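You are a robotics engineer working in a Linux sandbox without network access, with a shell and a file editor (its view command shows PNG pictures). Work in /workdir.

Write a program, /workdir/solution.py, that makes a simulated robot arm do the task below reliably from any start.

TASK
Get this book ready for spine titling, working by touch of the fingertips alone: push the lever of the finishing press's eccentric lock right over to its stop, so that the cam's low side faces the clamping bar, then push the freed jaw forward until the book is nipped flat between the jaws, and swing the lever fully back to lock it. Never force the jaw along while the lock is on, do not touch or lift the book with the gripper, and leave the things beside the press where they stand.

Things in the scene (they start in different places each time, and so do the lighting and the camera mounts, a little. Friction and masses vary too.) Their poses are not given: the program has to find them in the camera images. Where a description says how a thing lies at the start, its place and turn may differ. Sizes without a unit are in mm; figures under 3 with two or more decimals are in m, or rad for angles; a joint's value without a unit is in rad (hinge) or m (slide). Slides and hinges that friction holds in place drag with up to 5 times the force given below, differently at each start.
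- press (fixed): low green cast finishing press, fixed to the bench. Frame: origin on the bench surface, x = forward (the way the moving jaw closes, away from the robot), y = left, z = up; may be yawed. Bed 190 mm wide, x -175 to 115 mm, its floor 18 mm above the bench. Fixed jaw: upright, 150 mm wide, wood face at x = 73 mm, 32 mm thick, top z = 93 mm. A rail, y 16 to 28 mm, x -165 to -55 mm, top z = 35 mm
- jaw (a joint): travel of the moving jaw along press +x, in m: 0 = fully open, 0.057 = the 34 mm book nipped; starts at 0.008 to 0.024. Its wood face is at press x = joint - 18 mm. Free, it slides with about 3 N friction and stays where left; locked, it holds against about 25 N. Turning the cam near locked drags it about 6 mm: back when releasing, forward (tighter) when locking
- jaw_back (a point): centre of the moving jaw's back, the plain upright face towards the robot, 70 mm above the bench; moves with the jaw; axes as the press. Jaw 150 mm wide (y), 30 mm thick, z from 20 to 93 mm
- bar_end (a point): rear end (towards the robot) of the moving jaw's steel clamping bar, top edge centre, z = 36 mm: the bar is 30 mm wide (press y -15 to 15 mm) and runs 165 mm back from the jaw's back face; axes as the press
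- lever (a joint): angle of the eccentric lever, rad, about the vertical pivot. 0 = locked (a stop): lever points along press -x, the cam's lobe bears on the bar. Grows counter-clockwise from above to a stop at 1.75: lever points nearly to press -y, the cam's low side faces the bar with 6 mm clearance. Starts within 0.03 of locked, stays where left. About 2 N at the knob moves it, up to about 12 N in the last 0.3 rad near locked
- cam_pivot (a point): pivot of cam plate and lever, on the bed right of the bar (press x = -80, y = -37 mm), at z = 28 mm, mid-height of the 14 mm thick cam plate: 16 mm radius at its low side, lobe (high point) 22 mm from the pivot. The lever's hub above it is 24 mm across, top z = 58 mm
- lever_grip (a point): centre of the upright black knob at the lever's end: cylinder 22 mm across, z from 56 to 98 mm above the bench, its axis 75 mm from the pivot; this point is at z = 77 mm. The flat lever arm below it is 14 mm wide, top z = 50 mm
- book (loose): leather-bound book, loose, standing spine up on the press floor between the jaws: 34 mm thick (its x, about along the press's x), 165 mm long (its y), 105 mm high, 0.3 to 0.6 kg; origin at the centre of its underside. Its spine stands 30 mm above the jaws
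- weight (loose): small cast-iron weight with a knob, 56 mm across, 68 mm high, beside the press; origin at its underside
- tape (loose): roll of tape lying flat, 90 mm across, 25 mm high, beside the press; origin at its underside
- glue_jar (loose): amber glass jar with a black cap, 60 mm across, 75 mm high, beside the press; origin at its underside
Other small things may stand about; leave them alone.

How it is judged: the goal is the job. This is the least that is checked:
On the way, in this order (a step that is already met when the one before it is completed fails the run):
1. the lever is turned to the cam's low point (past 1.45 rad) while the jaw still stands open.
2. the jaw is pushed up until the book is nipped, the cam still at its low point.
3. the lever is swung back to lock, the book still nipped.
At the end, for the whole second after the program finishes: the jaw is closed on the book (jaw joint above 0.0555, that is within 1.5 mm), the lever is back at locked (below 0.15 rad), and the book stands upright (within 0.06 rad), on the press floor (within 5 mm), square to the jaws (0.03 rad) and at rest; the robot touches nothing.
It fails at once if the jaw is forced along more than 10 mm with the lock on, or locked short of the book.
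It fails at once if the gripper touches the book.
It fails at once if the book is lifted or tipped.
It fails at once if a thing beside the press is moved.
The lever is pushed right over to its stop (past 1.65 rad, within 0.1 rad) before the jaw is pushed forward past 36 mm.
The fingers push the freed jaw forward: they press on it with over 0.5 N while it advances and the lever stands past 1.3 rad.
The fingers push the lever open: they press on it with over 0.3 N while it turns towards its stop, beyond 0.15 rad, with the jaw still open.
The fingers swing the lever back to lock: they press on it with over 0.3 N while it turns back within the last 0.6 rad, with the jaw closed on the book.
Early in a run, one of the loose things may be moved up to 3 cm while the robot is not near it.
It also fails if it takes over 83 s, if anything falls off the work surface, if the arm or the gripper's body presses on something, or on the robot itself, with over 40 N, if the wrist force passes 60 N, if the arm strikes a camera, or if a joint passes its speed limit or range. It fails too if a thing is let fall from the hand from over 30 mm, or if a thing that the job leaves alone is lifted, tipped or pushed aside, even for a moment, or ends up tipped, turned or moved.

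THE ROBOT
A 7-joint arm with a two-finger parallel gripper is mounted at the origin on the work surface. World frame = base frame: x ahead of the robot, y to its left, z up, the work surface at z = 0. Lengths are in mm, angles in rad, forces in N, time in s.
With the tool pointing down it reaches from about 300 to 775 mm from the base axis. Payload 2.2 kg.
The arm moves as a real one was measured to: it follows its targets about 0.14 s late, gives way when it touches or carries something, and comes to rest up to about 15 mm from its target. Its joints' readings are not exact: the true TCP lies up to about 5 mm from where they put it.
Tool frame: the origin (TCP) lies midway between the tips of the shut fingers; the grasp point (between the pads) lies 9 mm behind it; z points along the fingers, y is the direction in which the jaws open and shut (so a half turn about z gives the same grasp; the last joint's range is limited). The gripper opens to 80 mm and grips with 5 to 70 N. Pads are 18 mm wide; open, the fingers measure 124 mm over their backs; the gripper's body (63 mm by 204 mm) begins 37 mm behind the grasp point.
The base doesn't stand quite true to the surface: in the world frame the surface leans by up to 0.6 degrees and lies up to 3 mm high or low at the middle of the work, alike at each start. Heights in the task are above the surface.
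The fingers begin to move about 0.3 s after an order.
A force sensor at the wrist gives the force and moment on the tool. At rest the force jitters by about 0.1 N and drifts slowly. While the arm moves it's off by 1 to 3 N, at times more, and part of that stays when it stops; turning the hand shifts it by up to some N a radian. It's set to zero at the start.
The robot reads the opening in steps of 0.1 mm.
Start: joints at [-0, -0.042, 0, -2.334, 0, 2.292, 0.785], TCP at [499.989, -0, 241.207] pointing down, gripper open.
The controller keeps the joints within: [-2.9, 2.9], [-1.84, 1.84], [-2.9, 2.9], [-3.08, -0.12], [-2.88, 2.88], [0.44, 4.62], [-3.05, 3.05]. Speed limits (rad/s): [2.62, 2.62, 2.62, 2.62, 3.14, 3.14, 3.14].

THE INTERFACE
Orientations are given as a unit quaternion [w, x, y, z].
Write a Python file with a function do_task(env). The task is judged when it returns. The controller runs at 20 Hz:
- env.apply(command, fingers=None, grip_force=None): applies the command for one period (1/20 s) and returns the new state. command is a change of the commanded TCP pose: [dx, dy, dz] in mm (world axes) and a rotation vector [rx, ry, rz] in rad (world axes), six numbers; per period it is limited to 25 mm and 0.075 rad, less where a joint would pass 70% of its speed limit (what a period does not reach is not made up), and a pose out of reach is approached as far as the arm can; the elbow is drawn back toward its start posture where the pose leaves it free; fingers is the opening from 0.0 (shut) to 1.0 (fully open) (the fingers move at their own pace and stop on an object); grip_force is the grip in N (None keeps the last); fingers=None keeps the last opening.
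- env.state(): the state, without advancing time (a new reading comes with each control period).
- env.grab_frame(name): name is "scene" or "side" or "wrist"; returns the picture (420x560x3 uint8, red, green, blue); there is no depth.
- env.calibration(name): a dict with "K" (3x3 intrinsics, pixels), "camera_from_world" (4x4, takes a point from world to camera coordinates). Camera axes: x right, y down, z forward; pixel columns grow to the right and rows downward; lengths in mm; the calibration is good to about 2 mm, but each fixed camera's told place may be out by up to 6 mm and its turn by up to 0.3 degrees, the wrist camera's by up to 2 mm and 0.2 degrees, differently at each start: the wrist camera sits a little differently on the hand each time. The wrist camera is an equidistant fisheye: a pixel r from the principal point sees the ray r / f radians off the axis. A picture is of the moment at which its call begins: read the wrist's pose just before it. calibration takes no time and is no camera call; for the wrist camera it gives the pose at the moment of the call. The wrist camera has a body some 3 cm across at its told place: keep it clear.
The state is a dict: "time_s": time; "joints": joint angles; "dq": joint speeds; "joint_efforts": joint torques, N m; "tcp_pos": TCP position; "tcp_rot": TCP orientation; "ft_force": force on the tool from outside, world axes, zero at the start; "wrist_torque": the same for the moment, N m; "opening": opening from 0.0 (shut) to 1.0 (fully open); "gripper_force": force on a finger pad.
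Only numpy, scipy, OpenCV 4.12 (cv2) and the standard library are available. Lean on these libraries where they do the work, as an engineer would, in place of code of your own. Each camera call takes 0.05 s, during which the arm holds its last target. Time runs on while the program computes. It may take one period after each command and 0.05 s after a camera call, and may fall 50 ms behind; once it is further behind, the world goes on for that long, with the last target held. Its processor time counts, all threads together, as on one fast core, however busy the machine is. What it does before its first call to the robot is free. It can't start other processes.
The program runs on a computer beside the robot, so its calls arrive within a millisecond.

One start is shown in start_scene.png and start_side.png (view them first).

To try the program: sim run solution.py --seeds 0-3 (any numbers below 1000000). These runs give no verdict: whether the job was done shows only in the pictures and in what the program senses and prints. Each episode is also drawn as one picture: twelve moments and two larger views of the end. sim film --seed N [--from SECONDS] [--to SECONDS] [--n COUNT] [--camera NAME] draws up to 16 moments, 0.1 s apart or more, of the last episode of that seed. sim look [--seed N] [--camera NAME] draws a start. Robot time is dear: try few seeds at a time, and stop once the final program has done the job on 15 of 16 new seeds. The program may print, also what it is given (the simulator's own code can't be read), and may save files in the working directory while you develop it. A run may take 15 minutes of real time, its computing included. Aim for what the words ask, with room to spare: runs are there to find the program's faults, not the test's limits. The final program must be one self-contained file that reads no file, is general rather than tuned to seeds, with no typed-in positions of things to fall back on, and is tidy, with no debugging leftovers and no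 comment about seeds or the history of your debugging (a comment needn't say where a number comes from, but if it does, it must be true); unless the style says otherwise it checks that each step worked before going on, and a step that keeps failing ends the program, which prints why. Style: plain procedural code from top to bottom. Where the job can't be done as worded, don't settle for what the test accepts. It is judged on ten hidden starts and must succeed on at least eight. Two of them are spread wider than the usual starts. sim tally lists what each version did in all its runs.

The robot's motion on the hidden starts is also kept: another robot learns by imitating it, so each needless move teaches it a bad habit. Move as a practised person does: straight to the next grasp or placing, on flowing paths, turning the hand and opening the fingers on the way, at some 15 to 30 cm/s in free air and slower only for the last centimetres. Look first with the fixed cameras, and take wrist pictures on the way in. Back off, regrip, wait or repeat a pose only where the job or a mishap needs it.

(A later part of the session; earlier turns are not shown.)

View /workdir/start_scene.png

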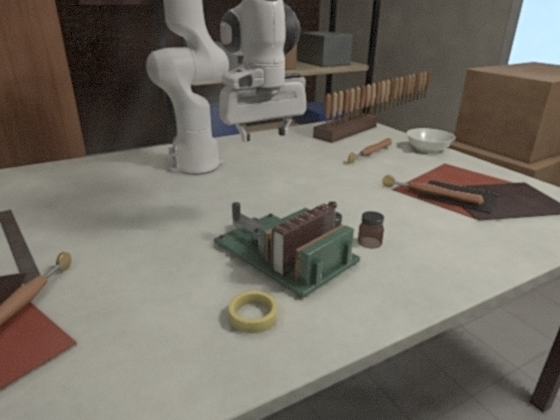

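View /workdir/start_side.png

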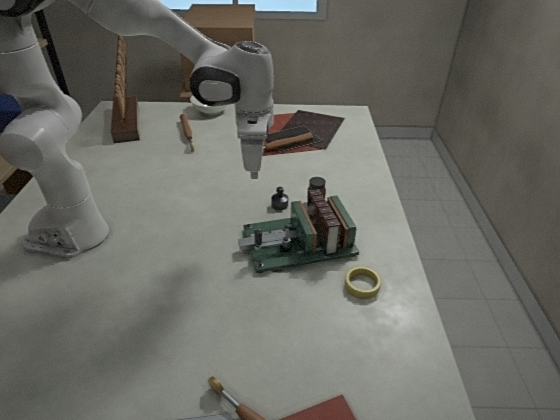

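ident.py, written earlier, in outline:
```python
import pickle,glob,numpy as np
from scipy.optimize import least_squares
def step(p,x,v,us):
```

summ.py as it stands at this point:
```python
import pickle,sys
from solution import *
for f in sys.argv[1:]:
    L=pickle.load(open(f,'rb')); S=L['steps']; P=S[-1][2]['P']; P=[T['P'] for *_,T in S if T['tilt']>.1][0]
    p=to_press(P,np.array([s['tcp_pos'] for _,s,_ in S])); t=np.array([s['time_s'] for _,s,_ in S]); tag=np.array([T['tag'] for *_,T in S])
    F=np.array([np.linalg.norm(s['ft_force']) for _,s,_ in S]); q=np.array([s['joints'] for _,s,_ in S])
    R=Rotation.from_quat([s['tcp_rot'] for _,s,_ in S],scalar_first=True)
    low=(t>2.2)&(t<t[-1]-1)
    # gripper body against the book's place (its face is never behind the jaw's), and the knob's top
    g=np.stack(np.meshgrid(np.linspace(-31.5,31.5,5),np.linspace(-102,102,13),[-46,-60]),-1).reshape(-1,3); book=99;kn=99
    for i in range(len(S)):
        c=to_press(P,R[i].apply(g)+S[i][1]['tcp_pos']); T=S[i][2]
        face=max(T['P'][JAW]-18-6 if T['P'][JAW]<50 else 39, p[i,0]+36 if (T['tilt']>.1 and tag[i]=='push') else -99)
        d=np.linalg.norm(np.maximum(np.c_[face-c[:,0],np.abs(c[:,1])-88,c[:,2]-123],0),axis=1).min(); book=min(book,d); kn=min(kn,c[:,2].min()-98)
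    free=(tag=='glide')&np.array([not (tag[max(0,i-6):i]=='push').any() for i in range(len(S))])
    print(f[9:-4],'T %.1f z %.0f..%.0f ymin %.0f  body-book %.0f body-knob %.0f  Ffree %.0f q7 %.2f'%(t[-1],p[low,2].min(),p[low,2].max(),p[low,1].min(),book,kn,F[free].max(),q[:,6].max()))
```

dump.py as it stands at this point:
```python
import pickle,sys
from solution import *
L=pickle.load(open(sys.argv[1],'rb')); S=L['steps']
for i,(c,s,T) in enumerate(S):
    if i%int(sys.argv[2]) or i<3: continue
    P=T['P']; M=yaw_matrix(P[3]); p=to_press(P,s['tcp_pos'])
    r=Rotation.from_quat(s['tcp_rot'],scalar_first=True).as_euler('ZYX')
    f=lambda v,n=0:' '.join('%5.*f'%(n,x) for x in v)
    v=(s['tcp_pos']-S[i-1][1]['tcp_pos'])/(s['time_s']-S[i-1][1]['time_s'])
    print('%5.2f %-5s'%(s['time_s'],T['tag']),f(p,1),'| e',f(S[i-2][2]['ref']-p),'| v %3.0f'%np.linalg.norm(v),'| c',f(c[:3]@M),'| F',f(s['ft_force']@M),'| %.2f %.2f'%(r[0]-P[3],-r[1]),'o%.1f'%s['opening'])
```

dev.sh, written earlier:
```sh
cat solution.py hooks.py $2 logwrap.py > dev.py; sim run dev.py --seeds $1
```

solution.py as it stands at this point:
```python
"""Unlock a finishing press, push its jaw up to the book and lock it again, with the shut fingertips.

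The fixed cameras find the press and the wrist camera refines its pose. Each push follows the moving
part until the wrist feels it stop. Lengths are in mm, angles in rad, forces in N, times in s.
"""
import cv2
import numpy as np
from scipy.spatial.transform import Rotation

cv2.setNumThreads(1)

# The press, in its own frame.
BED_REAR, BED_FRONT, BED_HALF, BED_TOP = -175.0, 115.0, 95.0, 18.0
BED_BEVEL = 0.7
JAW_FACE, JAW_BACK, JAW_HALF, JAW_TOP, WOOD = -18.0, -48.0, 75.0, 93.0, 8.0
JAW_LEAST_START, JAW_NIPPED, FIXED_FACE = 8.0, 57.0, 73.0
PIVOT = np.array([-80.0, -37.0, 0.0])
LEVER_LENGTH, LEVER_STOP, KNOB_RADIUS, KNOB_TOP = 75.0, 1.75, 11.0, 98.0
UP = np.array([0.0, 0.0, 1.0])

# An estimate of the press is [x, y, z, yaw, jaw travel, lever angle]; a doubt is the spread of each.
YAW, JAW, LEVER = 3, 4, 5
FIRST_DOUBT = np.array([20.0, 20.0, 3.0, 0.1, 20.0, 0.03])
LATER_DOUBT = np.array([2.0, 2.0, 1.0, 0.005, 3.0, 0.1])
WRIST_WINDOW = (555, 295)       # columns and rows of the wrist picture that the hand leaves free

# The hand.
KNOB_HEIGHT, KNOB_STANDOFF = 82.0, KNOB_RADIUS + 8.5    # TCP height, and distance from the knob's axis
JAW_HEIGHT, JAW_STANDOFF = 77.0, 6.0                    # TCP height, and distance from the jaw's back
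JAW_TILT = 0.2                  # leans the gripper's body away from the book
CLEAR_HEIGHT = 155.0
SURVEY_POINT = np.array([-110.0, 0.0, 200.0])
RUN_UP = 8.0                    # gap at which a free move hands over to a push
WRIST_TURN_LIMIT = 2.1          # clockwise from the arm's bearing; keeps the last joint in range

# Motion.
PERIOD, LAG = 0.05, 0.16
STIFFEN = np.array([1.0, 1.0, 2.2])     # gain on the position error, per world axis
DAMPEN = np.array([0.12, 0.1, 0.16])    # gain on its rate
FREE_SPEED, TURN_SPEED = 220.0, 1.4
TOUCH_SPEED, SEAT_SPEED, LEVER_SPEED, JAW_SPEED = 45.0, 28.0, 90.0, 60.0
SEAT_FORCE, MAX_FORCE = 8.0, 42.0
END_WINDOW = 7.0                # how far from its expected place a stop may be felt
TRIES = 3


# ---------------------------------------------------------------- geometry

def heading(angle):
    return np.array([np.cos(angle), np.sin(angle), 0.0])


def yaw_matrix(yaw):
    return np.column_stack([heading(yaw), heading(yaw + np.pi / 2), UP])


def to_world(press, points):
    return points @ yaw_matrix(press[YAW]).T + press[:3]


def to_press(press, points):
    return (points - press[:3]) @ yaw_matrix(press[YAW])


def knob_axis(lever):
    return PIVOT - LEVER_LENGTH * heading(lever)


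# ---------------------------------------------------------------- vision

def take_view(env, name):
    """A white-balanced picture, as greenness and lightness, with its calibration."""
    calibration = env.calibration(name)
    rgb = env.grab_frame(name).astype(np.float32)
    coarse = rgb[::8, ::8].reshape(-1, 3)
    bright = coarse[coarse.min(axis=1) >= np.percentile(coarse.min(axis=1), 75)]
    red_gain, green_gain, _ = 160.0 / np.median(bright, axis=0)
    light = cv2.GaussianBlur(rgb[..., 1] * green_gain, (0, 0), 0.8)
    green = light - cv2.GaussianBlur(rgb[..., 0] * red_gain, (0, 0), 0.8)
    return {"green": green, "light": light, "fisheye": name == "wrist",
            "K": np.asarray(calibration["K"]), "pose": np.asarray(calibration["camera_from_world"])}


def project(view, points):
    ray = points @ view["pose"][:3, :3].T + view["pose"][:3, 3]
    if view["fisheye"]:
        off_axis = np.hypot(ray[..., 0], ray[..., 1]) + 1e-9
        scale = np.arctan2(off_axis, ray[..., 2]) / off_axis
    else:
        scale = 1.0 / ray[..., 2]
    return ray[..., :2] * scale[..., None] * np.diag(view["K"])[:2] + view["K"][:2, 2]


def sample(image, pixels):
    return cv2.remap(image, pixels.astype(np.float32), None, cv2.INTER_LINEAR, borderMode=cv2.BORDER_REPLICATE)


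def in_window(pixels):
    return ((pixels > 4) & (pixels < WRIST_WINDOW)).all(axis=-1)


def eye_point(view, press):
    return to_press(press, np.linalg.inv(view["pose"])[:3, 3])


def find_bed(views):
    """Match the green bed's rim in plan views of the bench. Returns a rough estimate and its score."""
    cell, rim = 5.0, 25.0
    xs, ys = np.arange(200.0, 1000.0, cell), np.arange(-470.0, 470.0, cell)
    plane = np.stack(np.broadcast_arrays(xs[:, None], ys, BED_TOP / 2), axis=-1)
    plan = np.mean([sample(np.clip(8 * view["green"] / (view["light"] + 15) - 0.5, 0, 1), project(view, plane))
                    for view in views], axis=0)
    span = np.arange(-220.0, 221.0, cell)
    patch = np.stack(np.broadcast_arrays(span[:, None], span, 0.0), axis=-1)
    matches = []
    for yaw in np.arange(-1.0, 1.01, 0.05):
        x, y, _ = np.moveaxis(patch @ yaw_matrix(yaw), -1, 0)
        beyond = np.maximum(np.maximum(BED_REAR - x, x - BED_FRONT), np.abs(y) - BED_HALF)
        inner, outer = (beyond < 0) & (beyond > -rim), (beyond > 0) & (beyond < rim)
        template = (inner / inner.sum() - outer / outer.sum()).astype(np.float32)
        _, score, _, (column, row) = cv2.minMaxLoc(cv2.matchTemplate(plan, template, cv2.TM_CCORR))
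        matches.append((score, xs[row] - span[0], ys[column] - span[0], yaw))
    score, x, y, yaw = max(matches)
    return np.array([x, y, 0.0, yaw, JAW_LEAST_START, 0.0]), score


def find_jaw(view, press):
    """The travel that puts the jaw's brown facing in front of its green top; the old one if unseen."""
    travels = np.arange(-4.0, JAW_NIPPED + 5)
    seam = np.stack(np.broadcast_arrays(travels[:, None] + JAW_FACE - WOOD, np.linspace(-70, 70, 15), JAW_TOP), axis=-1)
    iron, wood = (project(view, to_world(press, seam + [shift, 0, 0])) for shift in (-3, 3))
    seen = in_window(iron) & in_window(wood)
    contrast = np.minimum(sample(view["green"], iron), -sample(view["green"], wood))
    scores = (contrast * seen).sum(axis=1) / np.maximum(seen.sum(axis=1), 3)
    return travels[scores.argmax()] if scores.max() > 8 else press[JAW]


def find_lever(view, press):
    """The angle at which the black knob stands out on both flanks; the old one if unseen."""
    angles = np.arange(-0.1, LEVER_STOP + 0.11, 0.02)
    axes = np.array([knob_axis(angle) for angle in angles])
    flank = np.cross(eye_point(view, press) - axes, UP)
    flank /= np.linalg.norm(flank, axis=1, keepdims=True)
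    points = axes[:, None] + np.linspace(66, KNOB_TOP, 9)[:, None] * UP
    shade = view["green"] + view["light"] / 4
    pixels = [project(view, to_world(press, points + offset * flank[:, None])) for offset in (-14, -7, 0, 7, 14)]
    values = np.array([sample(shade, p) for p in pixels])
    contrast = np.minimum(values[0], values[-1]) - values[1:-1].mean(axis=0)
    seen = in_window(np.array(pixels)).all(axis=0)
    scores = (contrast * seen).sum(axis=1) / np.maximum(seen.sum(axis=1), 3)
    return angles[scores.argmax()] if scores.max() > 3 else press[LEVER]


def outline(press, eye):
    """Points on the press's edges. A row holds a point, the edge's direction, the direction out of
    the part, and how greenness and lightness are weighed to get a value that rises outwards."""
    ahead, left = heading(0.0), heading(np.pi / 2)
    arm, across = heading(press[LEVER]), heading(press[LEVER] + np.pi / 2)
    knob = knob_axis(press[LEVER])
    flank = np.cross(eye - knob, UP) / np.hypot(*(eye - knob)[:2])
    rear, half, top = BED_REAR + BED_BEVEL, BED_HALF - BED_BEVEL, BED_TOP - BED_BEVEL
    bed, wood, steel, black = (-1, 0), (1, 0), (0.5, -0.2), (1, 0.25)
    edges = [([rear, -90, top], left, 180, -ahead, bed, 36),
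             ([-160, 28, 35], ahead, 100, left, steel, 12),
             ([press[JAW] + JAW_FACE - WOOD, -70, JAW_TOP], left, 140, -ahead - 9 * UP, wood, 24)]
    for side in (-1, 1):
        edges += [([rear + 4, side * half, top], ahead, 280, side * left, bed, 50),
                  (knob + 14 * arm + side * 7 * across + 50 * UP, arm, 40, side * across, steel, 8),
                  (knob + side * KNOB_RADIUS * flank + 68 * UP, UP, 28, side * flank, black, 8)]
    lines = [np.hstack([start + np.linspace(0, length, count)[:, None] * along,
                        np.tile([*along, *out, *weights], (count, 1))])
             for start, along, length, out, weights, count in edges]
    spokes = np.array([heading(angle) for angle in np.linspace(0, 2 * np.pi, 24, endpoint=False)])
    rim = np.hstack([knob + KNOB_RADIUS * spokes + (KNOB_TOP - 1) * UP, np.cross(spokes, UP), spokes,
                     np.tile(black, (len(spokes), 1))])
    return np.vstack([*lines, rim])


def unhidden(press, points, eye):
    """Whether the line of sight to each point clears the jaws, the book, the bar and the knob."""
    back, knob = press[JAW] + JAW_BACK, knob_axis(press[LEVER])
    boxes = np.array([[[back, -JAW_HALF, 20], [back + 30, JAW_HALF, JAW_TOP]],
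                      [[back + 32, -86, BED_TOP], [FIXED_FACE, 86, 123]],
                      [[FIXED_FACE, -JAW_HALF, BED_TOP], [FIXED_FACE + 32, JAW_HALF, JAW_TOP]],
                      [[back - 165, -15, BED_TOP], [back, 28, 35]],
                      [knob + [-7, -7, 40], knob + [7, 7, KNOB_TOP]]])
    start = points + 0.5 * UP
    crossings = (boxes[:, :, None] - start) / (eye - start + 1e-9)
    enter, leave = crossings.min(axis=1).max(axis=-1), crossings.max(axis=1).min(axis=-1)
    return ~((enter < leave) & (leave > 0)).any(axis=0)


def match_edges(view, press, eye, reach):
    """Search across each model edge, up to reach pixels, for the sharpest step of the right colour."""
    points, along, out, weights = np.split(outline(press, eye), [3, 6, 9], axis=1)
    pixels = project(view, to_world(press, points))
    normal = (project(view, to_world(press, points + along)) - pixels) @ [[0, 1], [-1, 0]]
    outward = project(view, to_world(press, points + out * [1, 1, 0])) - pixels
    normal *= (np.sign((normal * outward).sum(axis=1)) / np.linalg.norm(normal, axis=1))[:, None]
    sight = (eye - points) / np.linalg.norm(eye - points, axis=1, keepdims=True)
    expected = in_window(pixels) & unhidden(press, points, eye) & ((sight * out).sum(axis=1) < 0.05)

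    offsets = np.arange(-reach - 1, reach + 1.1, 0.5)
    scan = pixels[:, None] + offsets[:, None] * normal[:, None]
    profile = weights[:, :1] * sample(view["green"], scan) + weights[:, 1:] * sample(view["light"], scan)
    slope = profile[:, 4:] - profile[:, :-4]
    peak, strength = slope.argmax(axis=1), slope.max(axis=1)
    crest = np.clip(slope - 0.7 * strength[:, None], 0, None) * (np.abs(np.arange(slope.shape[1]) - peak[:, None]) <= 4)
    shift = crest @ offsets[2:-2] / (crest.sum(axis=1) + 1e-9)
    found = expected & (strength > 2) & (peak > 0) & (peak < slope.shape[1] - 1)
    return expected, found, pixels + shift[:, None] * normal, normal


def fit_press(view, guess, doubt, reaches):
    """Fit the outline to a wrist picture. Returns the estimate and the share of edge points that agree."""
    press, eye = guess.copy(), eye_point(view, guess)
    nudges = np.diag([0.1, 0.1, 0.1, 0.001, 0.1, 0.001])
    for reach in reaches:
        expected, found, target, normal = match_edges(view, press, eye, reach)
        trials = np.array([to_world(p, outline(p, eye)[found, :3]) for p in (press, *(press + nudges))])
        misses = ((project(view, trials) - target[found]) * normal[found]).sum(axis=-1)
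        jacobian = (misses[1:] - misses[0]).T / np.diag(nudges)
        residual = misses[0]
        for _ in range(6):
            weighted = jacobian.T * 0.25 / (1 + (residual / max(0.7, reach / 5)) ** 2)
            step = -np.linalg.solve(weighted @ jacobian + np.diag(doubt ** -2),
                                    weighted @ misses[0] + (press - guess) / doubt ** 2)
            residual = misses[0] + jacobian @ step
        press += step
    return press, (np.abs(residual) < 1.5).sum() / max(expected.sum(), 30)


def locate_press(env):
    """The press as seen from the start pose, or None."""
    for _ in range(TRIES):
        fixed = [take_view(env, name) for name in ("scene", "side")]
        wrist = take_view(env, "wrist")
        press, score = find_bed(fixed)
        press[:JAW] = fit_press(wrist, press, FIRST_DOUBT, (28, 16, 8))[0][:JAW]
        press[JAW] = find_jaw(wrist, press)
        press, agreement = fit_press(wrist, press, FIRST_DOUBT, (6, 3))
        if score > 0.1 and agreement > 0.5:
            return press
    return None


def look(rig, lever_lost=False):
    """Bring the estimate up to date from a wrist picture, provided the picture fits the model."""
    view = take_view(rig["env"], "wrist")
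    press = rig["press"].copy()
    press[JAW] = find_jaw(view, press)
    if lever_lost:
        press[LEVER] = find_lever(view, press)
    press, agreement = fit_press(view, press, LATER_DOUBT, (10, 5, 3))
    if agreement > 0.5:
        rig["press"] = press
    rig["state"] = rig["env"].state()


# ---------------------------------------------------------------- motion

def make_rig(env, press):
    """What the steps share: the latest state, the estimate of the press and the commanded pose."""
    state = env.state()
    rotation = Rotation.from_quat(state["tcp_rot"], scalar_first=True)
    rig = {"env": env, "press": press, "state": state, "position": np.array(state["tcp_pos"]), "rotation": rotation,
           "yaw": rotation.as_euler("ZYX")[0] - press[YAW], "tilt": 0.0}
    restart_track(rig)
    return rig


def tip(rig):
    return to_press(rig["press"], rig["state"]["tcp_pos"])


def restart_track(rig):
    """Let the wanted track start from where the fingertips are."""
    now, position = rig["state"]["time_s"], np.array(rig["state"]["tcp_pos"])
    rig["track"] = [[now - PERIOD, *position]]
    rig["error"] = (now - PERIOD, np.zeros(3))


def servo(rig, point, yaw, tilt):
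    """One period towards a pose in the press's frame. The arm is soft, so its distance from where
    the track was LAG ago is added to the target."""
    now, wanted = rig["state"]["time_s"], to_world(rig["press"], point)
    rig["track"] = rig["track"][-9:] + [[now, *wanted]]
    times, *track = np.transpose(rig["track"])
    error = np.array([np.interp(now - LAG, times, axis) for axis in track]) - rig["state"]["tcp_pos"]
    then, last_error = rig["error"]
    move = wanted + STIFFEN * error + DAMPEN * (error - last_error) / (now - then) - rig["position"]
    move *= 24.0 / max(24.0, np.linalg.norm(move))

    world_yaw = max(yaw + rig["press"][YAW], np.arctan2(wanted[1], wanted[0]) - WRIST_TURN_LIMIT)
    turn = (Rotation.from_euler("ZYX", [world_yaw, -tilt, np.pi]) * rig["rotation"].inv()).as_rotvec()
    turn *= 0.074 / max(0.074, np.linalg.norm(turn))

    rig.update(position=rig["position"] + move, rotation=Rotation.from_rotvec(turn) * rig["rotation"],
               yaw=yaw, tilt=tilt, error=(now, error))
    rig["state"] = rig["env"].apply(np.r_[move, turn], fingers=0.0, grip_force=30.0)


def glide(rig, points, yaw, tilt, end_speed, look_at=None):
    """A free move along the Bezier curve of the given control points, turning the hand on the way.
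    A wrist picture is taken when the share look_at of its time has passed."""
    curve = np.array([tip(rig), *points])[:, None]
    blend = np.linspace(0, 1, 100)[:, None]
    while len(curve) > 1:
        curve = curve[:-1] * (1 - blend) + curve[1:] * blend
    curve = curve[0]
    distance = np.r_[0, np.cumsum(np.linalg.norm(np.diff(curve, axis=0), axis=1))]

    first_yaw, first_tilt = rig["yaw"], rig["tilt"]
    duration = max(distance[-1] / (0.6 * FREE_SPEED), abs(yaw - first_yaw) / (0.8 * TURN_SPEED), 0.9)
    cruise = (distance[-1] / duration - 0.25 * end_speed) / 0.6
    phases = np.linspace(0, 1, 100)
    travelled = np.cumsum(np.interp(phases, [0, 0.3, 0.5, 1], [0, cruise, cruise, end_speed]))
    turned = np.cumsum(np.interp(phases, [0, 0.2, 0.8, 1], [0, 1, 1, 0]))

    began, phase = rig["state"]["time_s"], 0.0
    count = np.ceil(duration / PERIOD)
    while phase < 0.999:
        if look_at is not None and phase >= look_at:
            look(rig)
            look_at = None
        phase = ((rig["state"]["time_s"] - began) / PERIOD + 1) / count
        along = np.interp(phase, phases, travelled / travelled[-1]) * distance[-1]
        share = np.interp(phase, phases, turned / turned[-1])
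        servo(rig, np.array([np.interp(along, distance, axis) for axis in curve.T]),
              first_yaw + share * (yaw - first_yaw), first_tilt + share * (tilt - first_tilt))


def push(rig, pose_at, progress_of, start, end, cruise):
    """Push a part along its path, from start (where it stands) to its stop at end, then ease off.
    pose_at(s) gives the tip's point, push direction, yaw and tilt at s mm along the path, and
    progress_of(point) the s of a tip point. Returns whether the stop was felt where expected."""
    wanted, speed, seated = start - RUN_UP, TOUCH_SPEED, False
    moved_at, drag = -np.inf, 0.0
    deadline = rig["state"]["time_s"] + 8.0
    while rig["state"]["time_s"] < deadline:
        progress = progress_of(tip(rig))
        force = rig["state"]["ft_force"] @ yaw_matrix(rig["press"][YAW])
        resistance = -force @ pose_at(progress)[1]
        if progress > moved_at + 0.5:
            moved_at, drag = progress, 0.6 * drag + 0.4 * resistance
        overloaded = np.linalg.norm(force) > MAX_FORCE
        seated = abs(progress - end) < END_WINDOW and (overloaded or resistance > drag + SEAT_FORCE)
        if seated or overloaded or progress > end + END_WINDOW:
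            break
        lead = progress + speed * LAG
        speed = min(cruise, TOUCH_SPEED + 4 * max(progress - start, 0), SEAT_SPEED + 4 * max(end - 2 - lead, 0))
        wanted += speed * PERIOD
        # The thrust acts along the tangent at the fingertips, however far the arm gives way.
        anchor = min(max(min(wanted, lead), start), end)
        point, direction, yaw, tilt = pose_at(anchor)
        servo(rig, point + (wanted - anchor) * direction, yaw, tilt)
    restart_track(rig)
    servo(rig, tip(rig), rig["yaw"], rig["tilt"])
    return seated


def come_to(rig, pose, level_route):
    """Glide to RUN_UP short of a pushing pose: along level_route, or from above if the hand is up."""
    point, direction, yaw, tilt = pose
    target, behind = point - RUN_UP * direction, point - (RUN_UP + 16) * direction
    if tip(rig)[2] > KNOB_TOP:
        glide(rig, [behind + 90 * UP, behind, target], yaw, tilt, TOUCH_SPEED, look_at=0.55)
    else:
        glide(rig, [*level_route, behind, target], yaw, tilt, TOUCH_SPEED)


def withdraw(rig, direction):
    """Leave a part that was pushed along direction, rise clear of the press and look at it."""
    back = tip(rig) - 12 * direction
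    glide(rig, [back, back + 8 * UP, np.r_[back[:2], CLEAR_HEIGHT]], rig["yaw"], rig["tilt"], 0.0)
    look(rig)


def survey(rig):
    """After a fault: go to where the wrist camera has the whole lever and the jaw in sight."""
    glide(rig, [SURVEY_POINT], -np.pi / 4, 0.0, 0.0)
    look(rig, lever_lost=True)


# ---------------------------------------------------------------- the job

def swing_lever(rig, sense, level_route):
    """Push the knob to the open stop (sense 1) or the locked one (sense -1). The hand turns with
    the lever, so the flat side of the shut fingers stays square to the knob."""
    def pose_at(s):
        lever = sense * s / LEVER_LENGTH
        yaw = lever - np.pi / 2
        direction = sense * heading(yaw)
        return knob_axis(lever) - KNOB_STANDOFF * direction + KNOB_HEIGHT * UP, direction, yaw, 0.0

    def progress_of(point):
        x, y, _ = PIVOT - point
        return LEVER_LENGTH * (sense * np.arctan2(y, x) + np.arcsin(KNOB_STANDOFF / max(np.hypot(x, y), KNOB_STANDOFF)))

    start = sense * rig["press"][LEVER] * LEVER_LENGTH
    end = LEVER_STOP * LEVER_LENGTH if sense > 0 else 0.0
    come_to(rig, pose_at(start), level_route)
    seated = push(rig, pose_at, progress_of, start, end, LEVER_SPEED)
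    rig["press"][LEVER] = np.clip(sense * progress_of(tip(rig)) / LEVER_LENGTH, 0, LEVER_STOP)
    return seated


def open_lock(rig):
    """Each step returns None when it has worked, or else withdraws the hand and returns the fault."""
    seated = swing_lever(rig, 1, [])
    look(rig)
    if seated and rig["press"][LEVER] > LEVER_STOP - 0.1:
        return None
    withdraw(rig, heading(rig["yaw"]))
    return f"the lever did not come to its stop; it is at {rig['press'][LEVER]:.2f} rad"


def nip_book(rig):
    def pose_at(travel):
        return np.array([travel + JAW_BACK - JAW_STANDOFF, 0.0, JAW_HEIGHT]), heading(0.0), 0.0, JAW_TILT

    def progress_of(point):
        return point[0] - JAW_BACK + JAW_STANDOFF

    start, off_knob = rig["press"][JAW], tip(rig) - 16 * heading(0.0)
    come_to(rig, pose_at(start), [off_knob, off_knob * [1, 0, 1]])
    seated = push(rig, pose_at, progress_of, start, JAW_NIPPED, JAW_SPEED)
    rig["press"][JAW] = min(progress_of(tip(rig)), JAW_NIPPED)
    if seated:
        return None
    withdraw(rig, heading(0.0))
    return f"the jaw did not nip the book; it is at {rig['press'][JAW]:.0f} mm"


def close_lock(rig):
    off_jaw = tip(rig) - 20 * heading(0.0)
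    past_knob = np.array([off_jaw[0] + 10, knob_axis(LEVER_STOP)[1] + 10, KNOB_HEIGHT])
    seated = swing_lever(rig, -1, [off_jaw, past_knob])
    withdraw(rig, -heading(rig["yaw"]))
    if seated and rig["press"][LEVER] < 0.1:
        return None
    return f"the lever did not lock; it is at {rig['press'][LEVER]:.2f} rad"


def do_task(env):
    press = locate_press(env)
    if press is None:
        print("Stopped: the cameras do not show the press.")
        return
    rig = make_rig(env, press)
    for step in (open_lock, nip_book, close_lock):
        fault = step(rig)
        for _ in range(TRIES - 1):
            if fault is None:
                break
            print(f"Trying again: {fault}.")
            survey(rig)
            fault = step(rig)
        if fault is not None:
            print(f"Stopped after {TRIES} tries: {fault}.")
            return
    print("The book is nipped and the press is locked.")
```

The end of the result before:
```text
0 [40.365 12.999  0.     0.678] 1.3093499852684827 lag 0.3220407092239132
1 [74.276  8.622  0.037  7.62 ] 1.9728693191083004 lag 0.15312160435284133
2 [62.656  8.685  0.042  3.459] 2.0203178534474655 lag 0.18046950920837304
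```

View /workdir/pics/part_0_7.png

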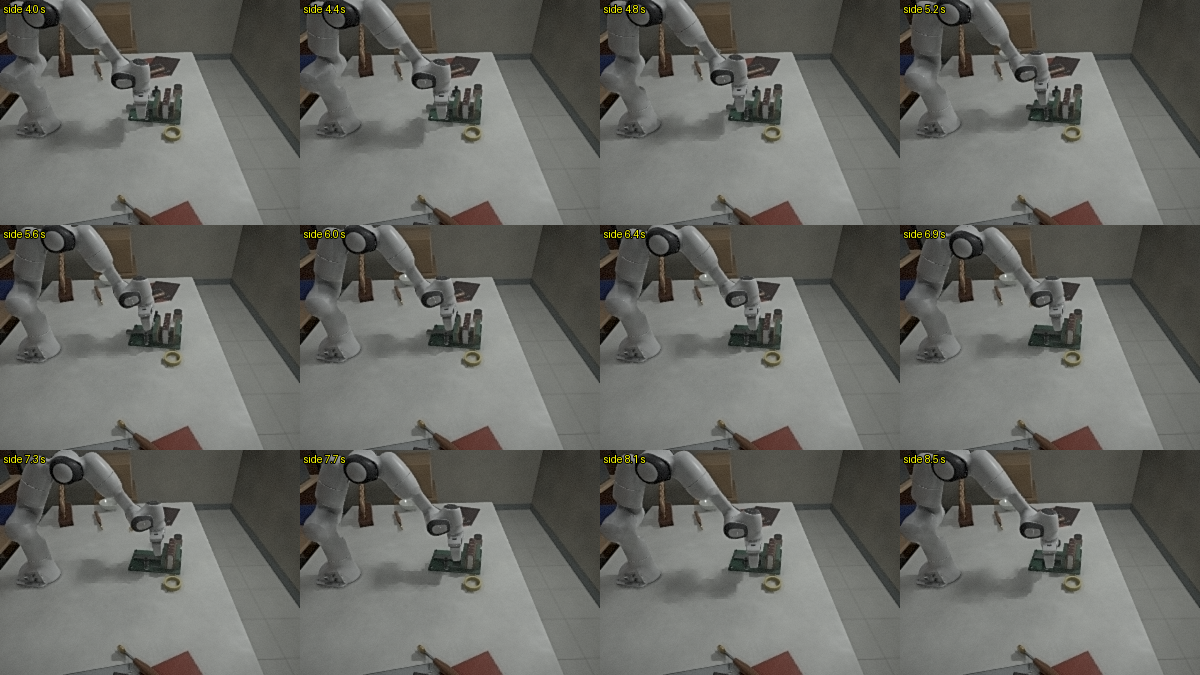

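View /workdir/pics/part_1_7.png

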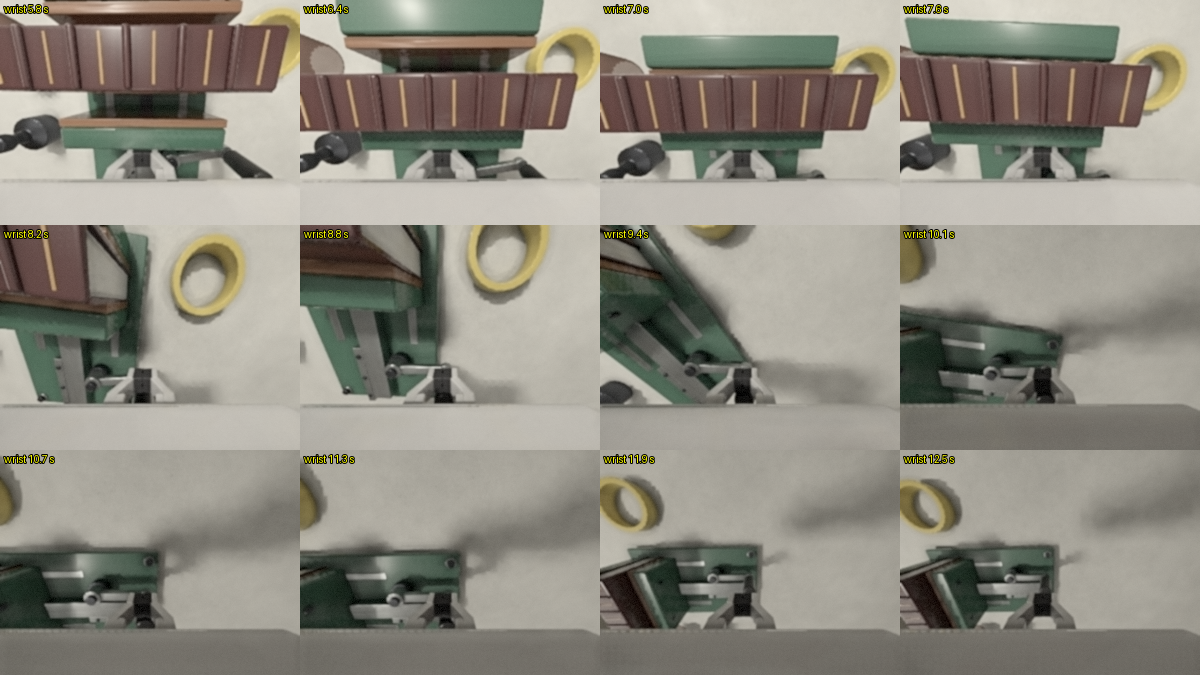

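```bash
cd /workdir; cat > g2.py <<'E'
from ident import step
import numpy as np
t=np.arange(0,2.5,.05)
ref=np.cumsum(np.interp(t,[0,.27,.45,.9,3],[0,220,220,45,45]))*.05
print('rows kp, cols kd 0,.03,.06,.09,.12 : max err / speed ripple / damping')
for p in ([74,8.6,.037,5],[63,8.7,.042,3.5],[45,10,.02,4]):
  print(p)
  for kp in (0,.4,.7,1,1.4):
    row=[]
    for kd in (0,.03,.06,.09,.12):
        x=v=0.;us=[0,0,0];e0=0;X=[];E=[]
        for k in range(len(t)):
            e=np.interp(t[k]-.16,t,ref)-x; us=us[1:]+[ref[k]+kp*e+kd*(e-e0)/.05]; e0=e; x,v=step(p,x,v,us); X.append(x); E.append(e)
        V=np.diff(X)/.05; rip=np.std((V-np.diff(np.interp(t-.13,t,ref))/.05)[6:30])
        A=np.zeros((5,5))
        for i in range(5):
            x,v,u1,u2,e0=np.eye(5)[i]; u=-kp*x+kd*(-x-e0)/.05; xn,vn=step([*p[:3],0],x,v,[u2,u1,u]); A[:,i]=[xn,vn,u,u1,-x]
        r=np.linalg.eigvals(A); r=r[np.abs(r)>.45]; s=np.log(r.astype(complex))
        row.append('%4.1f/%4.1f/%.2f'%(np.abs(E).max(),rip,(-s.real/np.abs(s)).min()))
    print('  ',kp,'  '.join(row))
E
python3 g2.py
```

```text
rows kp, cols kd 0,.03,.06,.09,.12 : max err / speed ripple / damping
[74, 8.6, 0.037, 5]
   0 14.2/17.7/0.51  12.8/13.1/0.69  11.8/ 9.8/0.61  10.8/ 7.3/0.45  10.0/ 5.5/0.35
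   0.4 12.3/18.5/0.34  11.3/14.2/0.44  10.3/11.1/0.49   9.4/ 8.9/0.40   8.6/ 7.3/0.31
   0.7 11.2/19.7/0.26  10.2/15.5/0.33   9.4/12.5/0.37   8.7/10.3/0.34   8.0/ 8.8/0.27
   1 10.2/21.5/0.19   9.5/17.2/0.25   8.8/14.1/0.28   8.1/11.9/0.27   7.4/10.4/0.22
   1.4  9.3/25.5/0.12   8.6/20.3/0.16   8.0/16.6/0.19   7.3/14.1/0.19   6.9/12.5/0.16
[63, 8.7, 0.042, 3.5]
   0 17.8/23.2/0.56  16.3/18.3/0.74  15.1/14.5/0.67  13.9/11.5/0.50  12.9/ 9.1/0.39
   0.4 15.4/22.2/0.38  14.2/17.4/0.48  13.2/13.7/0.55  12.3/10.9/0.46  11.5/ 8.6/0.36
   0.7 14.1/22.0/0.29  13.1/17.4/0.37  12.3/13.9/0.42  11.4/11.2/0.39  10.6/ 9.1/0.32
   1 13.1/22.6/0.22  12.2/18.1/0.28  11.3/14.8/0.32  10.5/12.2/0.32   9.7/10.2/0.27
   1.4 11.8/25.0/0.14  10.9/20.3/0.19  10.3/16.9/0.22   9.7/14.2/0.23   9.1/12.1/0.21
[45, 10, 0.02, 4]
   0 27.5/35.5/0.76  25.7/31.3/0.92  24.2/27.8/1.00  22.8/25.0/1.00  21.7/22.5/0.70
   0.4 22.9/30.5/0.60  21.5/26.6/0.71  20.3/23.5/0.86  19.2/20.9/1.00  18.2/18.8/0.71
   0.7 20.3/27.3/0.51  19.1/23.7/0.60  18.0/20.8/0.72  17.1/18.4/0.87  16.2/16.4/0.70
   1 18.3/24.6/0.44  17.3/21.3/0.52  16.4/18.6/0.61  15.6/16.3/0.72  14.9/14.5/0.68
   1.4 16.5/21.7/0.36  15.6/18.7/0.43  14.8/16.2/0.50  14.1/14.1/0.58  13.4/12.4/0.61
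```

```bash
cd /workdir; python3 - <<'E'
s=open('solution.py').read()
def rep(a,b):
    global s
    assert s.count(a)==1,a
    s=s.replace(a,b)
rep("np.array([1.0, 1.0, 2.2])","np.array([1.0, 0.7, 0.7])")
rep("np.array([0.12, 0.1, 0.16])    #","np.array([0.12, 0.07, 0.07])   #")
rep("CLEAR_HEIGHT = 155.0","PASS_HEIGHT, CLEAR_HEIGHT = 95.0, 155.0                 # between two pushes, and when done")
rep('''    start, off_knob = rig["press"][JAW], tip(rig) - 16 * heading(0.0)
    come_to(rig, pose_at(start), [off_knob, off_knob * [1, 0, 1]])
''','''    start, (x, y, _) = rig["press"][JAW], tip(rig)
    come_to(rig, pose_at(start), [[x - 18, y, KNOB_HEIGHT + 4], [x - 12, 0.0, KNOB_HEIGHT + 4]])
''')
rep('''    off_jaw = tip(rig) - 20 * heading(0.0)
    past_knob = np.array([off_jaw[0] + 10, knob_axis(LEVER_STOP)[1] + 10, KNOB_HEIGHT])
    seated = swing_lever(rig, -1, [off_jaw, past_knob])
''','''    x, y, _ = tip(rig)
    seated = swing_lever(rig, -1, [[x - 24, y, KNOB_HEIGHT + 4], [x - 16, knob_axis(LEVER_STOP)[1] + 10, KNOB_HEIGHT + 14]])
''')
rep("PASS_HEIGHT, CLEAR_HEIGHT = 95.0, 155.0                 # between two pushes, and when done","CLEAR_HEIGHT = 155.0")
rep("    if tip(rig)[2] > KNOB_TOP:","    if tip(rig)[2] > KNOB_TOP + 20:")
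open('solution.py','w').write(s)
E
sh dev.sh 8-10 | tee out.txt; python3 summ.py $(grep -o 'data/run.*pkl' out.txt);  python3 dump.py $(grep -o 'data/run.*pkl' out.txt|head -1) 2 | cut -c1-100
```

```text
seed 8: ran (12.95 s)
  peaks (forces smoothed over 0.04 s; joint_speed as a share of its limit): {'wrist_N': 22.59, 'joint_speed': 0.45}
  printed:
    look t=1.00 [635.661, 103.095, -5.15, 0.171, 22.066, 0.008] d [ 1.2 -0.3 -0.2] 
    push t=4.10 True end err 1.0 lat [ 0.4 -1.8  0.4] F 11.3
    look t=4.15 [634.994, 103.69, -4.484, 0.171, 18.143, 1.739] d [-0.6  0.7  0.7] 
    push t=6.85 True end err 0.6 lat [-0.  -1.6  1.8] F 20.1
    push t=10.60 True end err -1.0 lat [ 1.9  0.  -6.6] F 15.8
    look t=11.55 [636.16, 104.23, -4.676, 0.172, 58.772, -0.008] d [ 1.2  0.3 -0.2] 
    The book is nipped and the press is locked.
    data/run_75014.pkl
seed 9: ran (13.2 s)
  peaks (forces smoothed over 0.04 s; joint_speed as a share of its limit): {'wrist_N': 27.21, 'joint_speed': 0.41}
  printed:
    look t=1.00 [660.143, -59.732, -2.793, 0.168, 18.387, 0.009] d [-0.7 -0.2 -0.8] 
    push t=4.15 True end err 0.9 lat [ 0.  -0.2  1.5] F 13.2
    look t=4.20 [660.224, -58.493, -1.979, 0.168, 15.152, 1.754] d [0.3 1.2 0.8] 
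    push t=7.05 True end err -0.7 lat [-0.  -0.5  1.6] F 25.7
    push t=10.85 True end err 0.5 lat [ 0.9 -0.  -6.1] F 21.0
    look t=11.80 [659.001, -58.437, -1.868, 0.168, 56.753, -0.008] d [-1.2  0.3  0.1] 
    The book is nipped and the press is locked.
    data/run_57551.pkl
seed 10: ran (13.55 s)
  peaks (forces smoothed over 0.04 s; joint_speed as a share of its limit): {'wrist_N': 30.17, 'joint_speed': 0.45}
  printed:
    look t=1.10 [657.189, -100.256, -4.217, -0.207, 15.958, 0.006] d [1.3 1.  0.1] 
    push t=4.25 True end err -0.3 lat [ 0.3 -1.9 -0.3] F 14.5
    look t=4.30 [657.019, -100.234, -3.471, -0.207, 9.91, 1.712] d [-0.2 -0.   0.7] 
    push t=7.25 True end err -0.2 lat [ 0.  -1.2  2.4] F 27.8
    push t=11.20 True end err -0.8 lat [ 3.5  0.  -6. ] F 24.5
    look t=12.15 [658.114, -100.263, -3.64, -0.206, 57.544, -0.007] d [ 1.1  0.2 -0.2] 
    The book is nipped and the press is locked.
    data/run_73058.pkl
seed 8 drawn, picture: /workdir/pics/film_19_8.png
seed 9 drawn, picture: /workdir/pics/film_19_9.png
seed 10 drawn, picture: /workdir/pics/film_19_10.png
3 run
75014 T 11.5 z 75..86 ymin -117  body-book 12 body-knob 18  Ffree 6 q7 2.28
57551 T 11.8 z 76..91 ymin -116  body-book 10 body-knob 18  Ffree 4 q7 1.91
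73058 T 12.1 z 75..84 ymin -116  body-book 11 body-knob 18  Ffree 3 q7 2.33
 0.40 glide -151.2 -77.6 244.2 | e     1     4    -2 | v  25 | c     0     6    -5 | F     0    -1  
 0.50 glide -151.7 -72.8 239.6 | e     1     6    -4 | v  85 | c    -0     6    -6 | F    -0    -1  
 0.60 glide -151.8 -62.4 230.4 | e     0     5    -5 | v 155 | c    -1     5    -7 | F    -1     1  
 0.70 glide -152.5 -49.5 217.0 | e     0     4    -6 | v 193 | c     0     5    -8 | F    -0     1  
 0.80 glide -153.6 -37.1 201.0 | e     1     4    -6 | v 204 | c     0     5    -9 | F     0     2  
 0.90 glide -154.4 -26.1 183.8 | e     1     3    -6 | v 204 | c    -0     4    -9 | F     1     3  
 1.05 glide -156.5 -13.7 158.1 | e     3    -1     2 | v 188 | c     1     5   -17 | F     0     2  
 1.15 glide -156.1  -7.8 142.0 | e     2     2    -7 | v 174 | c     0     1    -7 | F     1     4  
 1.25 glide -155.9  -3.0 125.2 | e     1     0    -5 | v 172 | c    -1    -1    -5 | F     0     5  
 1.35 glide -156.5  -1.2 110.1 | e     2    -0    -3 | v 144 | c     1    -0    -4 | F     2     4  
 1.45 glide -157.3  -2.2  98.4 | e     2     0    -2 | v 109 | c     0    -0    -4 | F    -2     4  
 1.55 glide -157.9  -3.9  89.8 | e     3     0    -2 | v  81 | c     0    -2    -2 | F    -0     5  
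 1.65 push  -158.5  -6.8  83.8 | e     3    -1    -1 | v  63 | c     0    -3     0 | F    -1     4  
 1.75 push  -158.6 -11.3  80.9 | e     3    -1     1 | v  52 | c    -0    -2     1 | F    -0     5  
 1.85 push  -157.7 -15.8  81.2 | e     3    -1     1 | v  43 | c    -2    -2    -1 | F    -1     4  
 1.95 push  -157.4 -18.6  81.4 | e     2    -2     1 | v  27 | c    -0    -4     0 | F    -0     5  
 2.05 push  -157.6 -20.6  81.4 | e     1    -5     1 | v  11 | c    -0    -3     0 | F    -6    11  
 2.15 push  -157.8 -21.7  81.3 | e     1    -9     1 | v  17 | c     1    -5     0 | F    -6    11  
 2.25 push  -158.3 -26.8  81.2 | e     2   -10     1 | v  63 | c     1    -3     0 | F    -6    11  
 2.35 push  -158.8 -34.7  81.3 | e     3    -8     1 | v  80 | c     1    -3    -0 | F    -1     9  
 2.45 push  -158.5 -43.2  81.5 | e     4    -8     1 | v  89 | c     2    -5    -0 | F    -1     7  
 2.55 push  -156.9 -53.4  81.6 | e     5    -7     0 | v 106 | c     2    -3     0 | F    -2     6  
 2.65 push  -154.0 -63.2  81.6 | e     5    -5     0 | v 100 | c     2    -3     0 | F    -3     5  
 2.75 push  -150.7 -71.5  81.6 | e     6    -5     0 | v  86 | c     3    -4    -0 | F    -5     5  
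 2.85 push  -146.6 -79.2  81.7 | e     7    -5     0 | v  88 | c     4    -3    -0 | F    -4     2  
 2.95 push  -141.2 -86.8  81.8 | e     8    -4     0 | v  95 | c     4    -2    -0 | F    -3     2  
 3.05 push  -134.8 -93.8  81.9 | e     8    -3     0 | v  94 | c     4    -2    -0 | F    -7     0  
 3.15 push  -127.9 -99.8  82.0 | e     9    -2     0 | v  92 | c     4    -2    -0 | F    -4     2  
 3.25 push  -120.3 -105.1  82.1 | e     9    -1    -0 | v  93 | c     4    -1    -0 | F    -4    -0 
 3.35 push  -112.0 -109.4  82.1 | e     9     0    -0 | v  94 | c     4    -0    -0 | F    -3    -2 
 3.45 push  -103.2 -112.4  82.2 | e     9     1    -0 | v  91 | c     3    -0     0 | F    -4    -2 
 3.55 push  -95.1 -114.4  82.2 | e     8     2    -0 | v  80 | c     1     1     0 | F    -2    -2  
 3.65 push  -89.1 -115.4  82.2 | e     6     3    -0 | v  55 | c     1    -0     0 | F    -2    -4  
 3.75 push  -85.5 -115.8  82.2 | e     6     3    -0 | v  31 | c     1     0    -0 | F    -1    -4  
 3.85 push  -84.6 -116.0  82.3 | e     8     3    -0 | v   4 | c     3     0     0 | F    -4    -4  
 3.95 push  -84.4 -116.2  82.3 | e    10     4    -0 | v   4 | c     2     1     0 | F    -8    -2  
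 4.05 push  -84.2 -116.1  82.5 | e    13     4    -0 | v   2 | c     3     0    -0 | F   -12    -3  
 4.20 glide -84.2 -117.0  81.5 | e    15     6     0 | v   5 | c    -6    -1     0 | F    -6    -1  
 4.30 glide -84.3 -117.1  80.7 | e    -1     0     1 | v  11 | c    -4     3     1 | F    -2    -2  
 4.40 glide -84.6 -115.8  78.7 | e    -5     3     4 | v  31 | c    -5     9     2 | F     1    -1  
 4.50 glide -87.1 -108.8  76.5 | e    -5     8     7 | v  98 | c     1    12     1 | F     1    -3  
 4.60 glide -89.6 -92.5  76.7 | e    -3    10     7 | v 187 | c     4     9    -1 | F    -0    -1   
 4.70 glide -87.9 -69.5  79.1 | e    -3     7     5 | v 243 | c     2     7    -2 | F     1     0   
 4.80 glide -84.3 -45.9  80.3 | e    -2     3     3 | v 232 | c     4     6    -1 | F     1     1   
 4.90 glide -80.6 -27.8  80.5 | e     0     2     2 | v 167 | c     7     7    -1 | F     1     1   
 5.00 glide -75.4 -15.4  82.0 | e     4     2    -1 | v 129 | c     6     5    -3 | F    -1    -1   
 5.10 glide -68.8  -5.9  82.2 | e     6     1    -3 | v 113 | c     6     0    -1 | F    -1     1   
 5.20 glide -60.1  -0.3  80.8 | e     7    -0    -3 | v 101 | c     2    -1     0 | F    -0     0   
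 5.30 push  -52.1   0.5  78.6 | e     6    -1    -2 | v  79 | c     1     1     1 | F     0     0   
 5.40 push  -46.4  -1.0  77.0 | e     5     1    -0 | v  57 | c     2     1     1 | F    -0    -1   
 5.50 push  -41.7  -1.9  77.2 | e     5     2    -0 | v  47 | c     3     0    -1 | F     0    -1   
 5.60 push  -37.1  -1.6  78.1 | e     5     2    -1 | v  47 | c     2    -1    -1 | F     0    -1   
 5.70 push  -36.1  -1.6  77.8 | e     8     2    -1 | v   1 | c     7    -0     1 | F    -9    -1   
 5.80 push  -35.8  -1.6  78.1 | e    12     2    -1 | v   5 | c     4    -0    -0 | F   -12     1   
 5.90 push  -33.0  -1.6  78.3 | e    14     2    -1 | v  36 | c     2     0    -0 | F   -12    -0   
 6.00 push  -27.8  -1.6  78.3 | e    13     2    -1 | v  56 | c     1     0     0 | F   -11    -0   
 6.10 push  -22.3  -1.6  78.3 | e    14     2    -1 | v  54 | c     4    -0    -0 | F   -12    -0   
 6.20 push  -17.0  -1.6  78.4 | e    14     2    -1 | v  54 | c     4    -0    -0 | F   -12     0   
 6.30 push  -11.3  -1.6  78.5 | e    15     2    -1 | v  57 | c     2     0    -0 | F   -12     0   
 6.40 push   -5.7  -1.6  78.5 | e    15     2    -2 | v  56 | c     2    -0     0 | F   -12    -0   
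 6.50 push   -0.5  -1.6  78.6 | e    14     2    -2 | v  50 | c     0     0    -0 | F   -11    -1   
 6.60 push    3.4  -1.6  78.6 | e    13     2    -2 | v  35 | c     1     0     0 | F   -11    -0   
 6.70 push    3.6  -1.6  78.7 | e    15     2    -2 | v   2 | c     7    -0    -0 | F   -15    -0   
 6.80 push    3.7  -1.6  78.8 | e    18     2    -2 | v   2 | c     3    -0    -0 | F   -21    -0   
 6.90 glide   3.3  -1.6  78.6 | e    21     2    -2 | v   7 | c   -17    -1     2 | F   -14    -0   
 7.00 glide   3.0  -1.6  78.4 | e    -0    -0     1 | v   4 | c    -3    -3     1 | F    -4     1   
 7.10 glide   1.8  -3.0  77.0 | e    -5    -2     4 | v  34 | c    -7    -8     3 | F     1     2   
 7.20 glide  -1.9 -10.6  76.3 | e    -7    -7     8 | v 106 | c    -1   -12     3 | F    -0     2   
 7.30 glide  -7.3 -29.0  78.8 | e    -6    -7     8 | v 220 | c     1    -9    -0 | F     1     0   
 7.40 glide -12.9 -53.5  82.8 | e    -3    -2     5 | v 258 | c     0    -5    -2 | F    -2    -1   
 7.50 glide -17.8 -74.3  84.9 | e    -1     0     3 | v 195 | c    -1    -7    -1 | F     1    -0   
 7.60 glide -22.0 -88.4  85.7 | e    -0    -1     1 | v 134 | c    -3    -6    -2 | F     1    -1   
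 7.70 glide -26.9 -98.3  85.6 | e    -1    -2    -1 | v 105 | c    -4    -2    -2 | F     1    -0   
 7.80 glide -32.0 -105.1  83.8 | e    -3     0    -1 | v  79 | c    -4     1     0 | F     1    -0  
 7.90 push  -35.6 -107.8  81.4 | e    -5     1     1 | v  46 | c    -4     0     1 | F     1    -1  
 8.00 push  -40.0 -107.0  77.9 | e    -5    -0     4 | v  58 | c    -0    -2     2 | F     1    -0  
 8.10 push  -43.2 -107.1  76.0 | e    -6    -1     6 | v  30 | c    -4    -0     0 | F     1     0  
 8.20 push  -46.6 -108.5  76.1 | e    -7    -0     6 | v  40 | c    -3     0    -1 | F     4    -1  
 8.30 push  -50.1 -109.7  76.2 | e    -8    -0     6 | v  39 | c    -3    -1     0 | F     4     0  
 8.40 push  -54.3 -111.0  76.2 | e    -8     0     6 | v  47 | c    -3    -1    -0 | F     4     1  
 8.50 push  -59.5 -112.4  76.1 | e    -9     0     6 | v  56 | c    -4    -0    -0 | F     3     1  
 8.60 push  -65.8 -113.7  76.1 | e   -10     1     6 | v  68 | c    -6     0     0 | F     4     1  
 8.70 push  -73.9 -114.5  76.0 | e   -11     2     6 | v  86 | c    -5     1     0 | F     4    -0  
 8.80 push  -83.4 -114.2  76.0 | e   -10     3     6 | v  97 | c    -3     2     0 | F     3     1  
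 8.90 push  -92.8 -112.8  75.9 | e   -10     4     6 | v  93 | c    -4     2     0 | F     4    -0  
 9.00 push  -101.5 -110.6  75.8 | e   -10     5     6 | v  89 | c    -4     3     0 | F     2    -2 
 9.10 push  -110.0 -107.3  75.8 | e    -9     6     6 | v  92 | c    -3     3     0 | F     1    -2 
 9.20 push  -118.2 -102.8  75.7 | e    -8     6     6 | v  94 | c    -3     3     0 | F     1    -1 
 9.30 push  -125.9 -97.4  75.7 | e    -8     7     6 | v  93 | c    -3     4     0 | F     1    -1  
 9.40 push  -132.7 -91.2  75.6 | e    -7     7     6 | v  93 | c    -2     4     0 | F     1    -1  
 9.50 push  -138.9 -84.1  75.6 | e    -6     8     6 | v  95 | c    -2     4     0 | F    -2     2  
 9.60 push  -144.2 -76.2  75.5 | e    -5     8     6 | v  95 | c    -1     3     0 | F    -1    -1  
 9.70 push  -147.3 -71.3  75.4 | e    -5    10     7 | v  42 | c    -1     4     0 | F    -0    -6  
 9.80 push  -148.6 -69.5  75.4 | e    -5    14     7 | v  22 | c    -1     5    -0 | F     1    -8  
 9.90 push  -149.9 -66.6  75.4 | e    -4    16     7 | v  34 | c     1     2     0 | F     1    -8  
10.00 push  -150.9 -63.7  75.4 | e    -4    17     7 | v  29 | c     0     2     0 | F    -1    -9  
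10.10 push  -151.8 -61.0  75.3 | e    -3    18     7 | v  28 | c     0     2     0 | F    -0    -7  
10.20 push  -152.4 -58.2  75.4 | e    -3    18     7 | v  30 | c     0     1    -0 | F    -1    -7  
10.30 push  -152.6 -57.6  75.4 | e    -2    20     7 | v   0 | c    -0     3    -0 | F    -1   -10  
10.40 push  -152.8 -57.6  75.4 | e    -2    23     7 | v   2 | c     0     2     0 | F    -1   -13  
10.50 push  -152.8 -57.4  75.4 | e    -2    26     7 | v   1 | c    -0     2    -0 | F    -2   -15  
10.60 push  -152.9 -57.5  75.4 | e    -2    28     7 | v   1 | c     3   -23    -5 | F    -2   -16  
10.70 glide -152.9 -58.5  75.3 | e     0     1     0 | v   9 | c     0    -5    -1 | F    -0     4  
10.80 glide -153.1 -59.5  74.9 | e     0    -1     1 | v  15 | c    -0    -4     5 | F    -0     5  
10.90 glide -152.6 -64.0  75.6 | e    -0    -3     6 | v  60 | c    -0    -2    10 | F    -1     5  
11.00 glide -150.2 -69.9  81.7 | e    -3     1    15 | v  98 | c    -3     3    12 | F    -0     4  
11.10 glide -148.9 -70.6  96.7 | e    -4     1    15 | v 173 | c     0    -1     6 | F    -1     4  
11.20 glide -147.3 -68.7 117.3 | e    -6    -1    10 | v 209 | c    -1    -2     2 | F    -1     5  
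11.30 glide -146.5 -68.5 134.6 | e    -6    -1     5 | v 157 | c    -0     0     2 | F     0     5  
11.40 glide -147.6 -69.6 144.4 | e    -5     0     4 | v  82 | c     2     1     3 | F    -0     4  
11.50 glide -148.4 -69.7 149.1 | e    -4     0     4 | v  39 | c     0    -0     1 | F     0     4
```

```bash
cd /workdir; python3 - <<'E'
s=open('solution.py').read()
def rep(a,b):
    global s
    assert s.count(a)==1,a
    s=s.replace(a,b)
rep("JAW_TILT = 0.2 ","JAW_TILT = 0.25")
rep("[[x - 18, y, KNOB_HEIGHT + 4], [x - 12, 0.0,","[[x - 28, y, KNOB_HEIGHT + 4], [x - 12, 0.0,")
rep("[x - 16, knob_axis(LEVER_STOP)[1] + 10, KNOB_HEIGHT + 14]","[x - 16, knob_axis(LEVER_STOP)[1] + 10, KNOB_HEIGHT + 10]")
open('solution.py','w').write(s)
E
cat > fault.py <<'E'

_n=[0]; _push2=push
def push(rig,pose_at,progress_of,start,end,cruise):
    _n[0]+=1
    if _n[0] in (1,3,5): return _push2(rig,pose_at,progress_of,start,(start+end)/2-7,cruise) and False
    return _push2(rig,pose_at,progress_of,start,end,cruise)
_survey=survey
def survey(rig):
    if _n[0]!=3: rig['press'][LEVER]=1.75 if _n[0]==1 else 0.0
    _survey(rig)
E
cat > clamp.py <<'E'

WRIST_TURN_LIMIT=1.55
E
sh dev.sh 7 fault.py; sh dev.sh 0 clamp.py | tee out.txt; python3 summ.py $(grep -o 'data/run.*pkl' out.txt) data/run_57317.pkl
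```

```text
seed 7: ran (25.8 s)
  peaks (forces smoothed over 0.04 s; joint_speed as a share of its limit): {'wrist_N': 26.5, 'joint_speed': 0.52}
  printed:
    look t=1.10 [626.585, 85.22, -4.425, -0.162, 13.136, 0.03] d [1.8 0.2 0.3] 
    push t=3.55 False end err 8.2 lat [ 0.8  1.  -1.5] F 2.1
    look t=3.60 [626.384, 85.735, -4.217, -0.162, 13.136, 0.914] d [-0.3  0.5  0.2] 
    look t=4.55 [626.488, 85.663, -4.126, -0.162, 8.975, 0.911] d [ 0.1 -0.1  0.1] 
    Trying again: the lever did not come to its stop; it is at 0.91 rad.
    look t=5.50 [626.941, 84.898, -4.191, -0.161, 9.126, 0.916] d [ 0.6 -0.7 -0.1] 
    look t=6.25 [626.812, 85.662, -3.912, -0.161, 8.923, 0.913] d [-0.2  0.7  0.3] 
    push t=8.45 True end err -0.2 lat [ 0.2 -1.3  1.6] F 15.3
    look t=8.50 [627.064, 86.663, -3.538, -0.161, 8.21, 1.726] d [0.1 1.  0.4] 
    push t=10.90 False end err 8.2 lat [ 0.  -1.   1.4] F 11.3
    look t=11.85 [627.074, 83.916, -3.563, -0.161, 34.013, 1.726] d [ 0.5 -2.7 -0. ] 
    Trying again: the jaw did not nip the book; it is at 34 mm.
    look t=12.80 [626.773, 84.997, -4.007, -0.161, 34.5, 1.766] d [-0.5  1.  -0.4] 
    look t=13.50 [626.805, 84.525, -3.548, -0.162, 34.743, 1.762] d [ 0.1 -0.5  0.5] 
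    push t=15.35 True end err -0.2 lat [-0.  -1.4  1.8] F 23.4
    push t=18.00 False end err 8.4 lat [ 0.7  0.8 -5.5] F 3.3
    look t=18.95 [625.976, 84.983, -3.035, -0.161, 56.323, 0.867] d [-0.9  0.3  0.5] 
    Trying again: the lever did not lock; it is at 0.87 rad.
    look t=19.95 [627.044, 84.83, -3.654, -0.162, 56.779, 0.881] d [ 1.1  0.  -0.6] 
    look t=20.80 [626.48, 85.177, -3.264, -0.161, 56.395, 0.87] d [-0.6  0.3  0.4] 
    push t=23.45 True end err 0.4 lat [ 1.2 -0.  -5.6] F 21.5
    look t=24.40 [627.214, 85.146, -3.324, -0.161, 56.402, -0.007] d [ 0.7  0.1 -0.1] 
    The book is nipped and the press is locked.
    data/run_57317.pkl
seed 7 drawn, picture: /workdir/pics/film_20_7.png
1 run
seed 0: ran (13.35 s)
  peaks (forces smoothed over 0.04 s; joint_speed as a share of its limit): {'wrist_N': 29.35, 'joint_speed': 0.54}
  printed:
    look t=1.15 [594.947, 62.367, -3.721, -0.287, 20.296, 0.015] d [ 1.   1.  -0.2] 
    push t=4.35 True end err 0.9 lat [-0.6  3.   0.1] F 14.3
    look t=4.40 [594.984, 62.258, -2.677, -0.287, 16.776, 1.753] d [ 0.1 -0.1  1. ] 
    push t=7.15 True end err 0.6 lat [ 0.  -0.7  2.1] F 20.6
    push t=11.00 True end err 1.6 lat [ 5.7 -0.1 -5.6] F 31.0
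    look t=11.95 [595.042, 63.148, -2.648, -0.288, 57.0, 0.005] d [-0.2  0.9  0. ] 
    The book is nipped and the press is locked.
    data/run_21033.pkl
seed 0 drawn, picture: /workdir/pics/film_21_0.png
1 run
21033 T 11.9 z 75..87 ymin -114  body-book 15 body-knob 14  Ffree 8 q7 2.33
57317 T 24.4 z 75..199 ymin -118  body-book 11 body-knob 14  Ffree 4 q7 2.67
```

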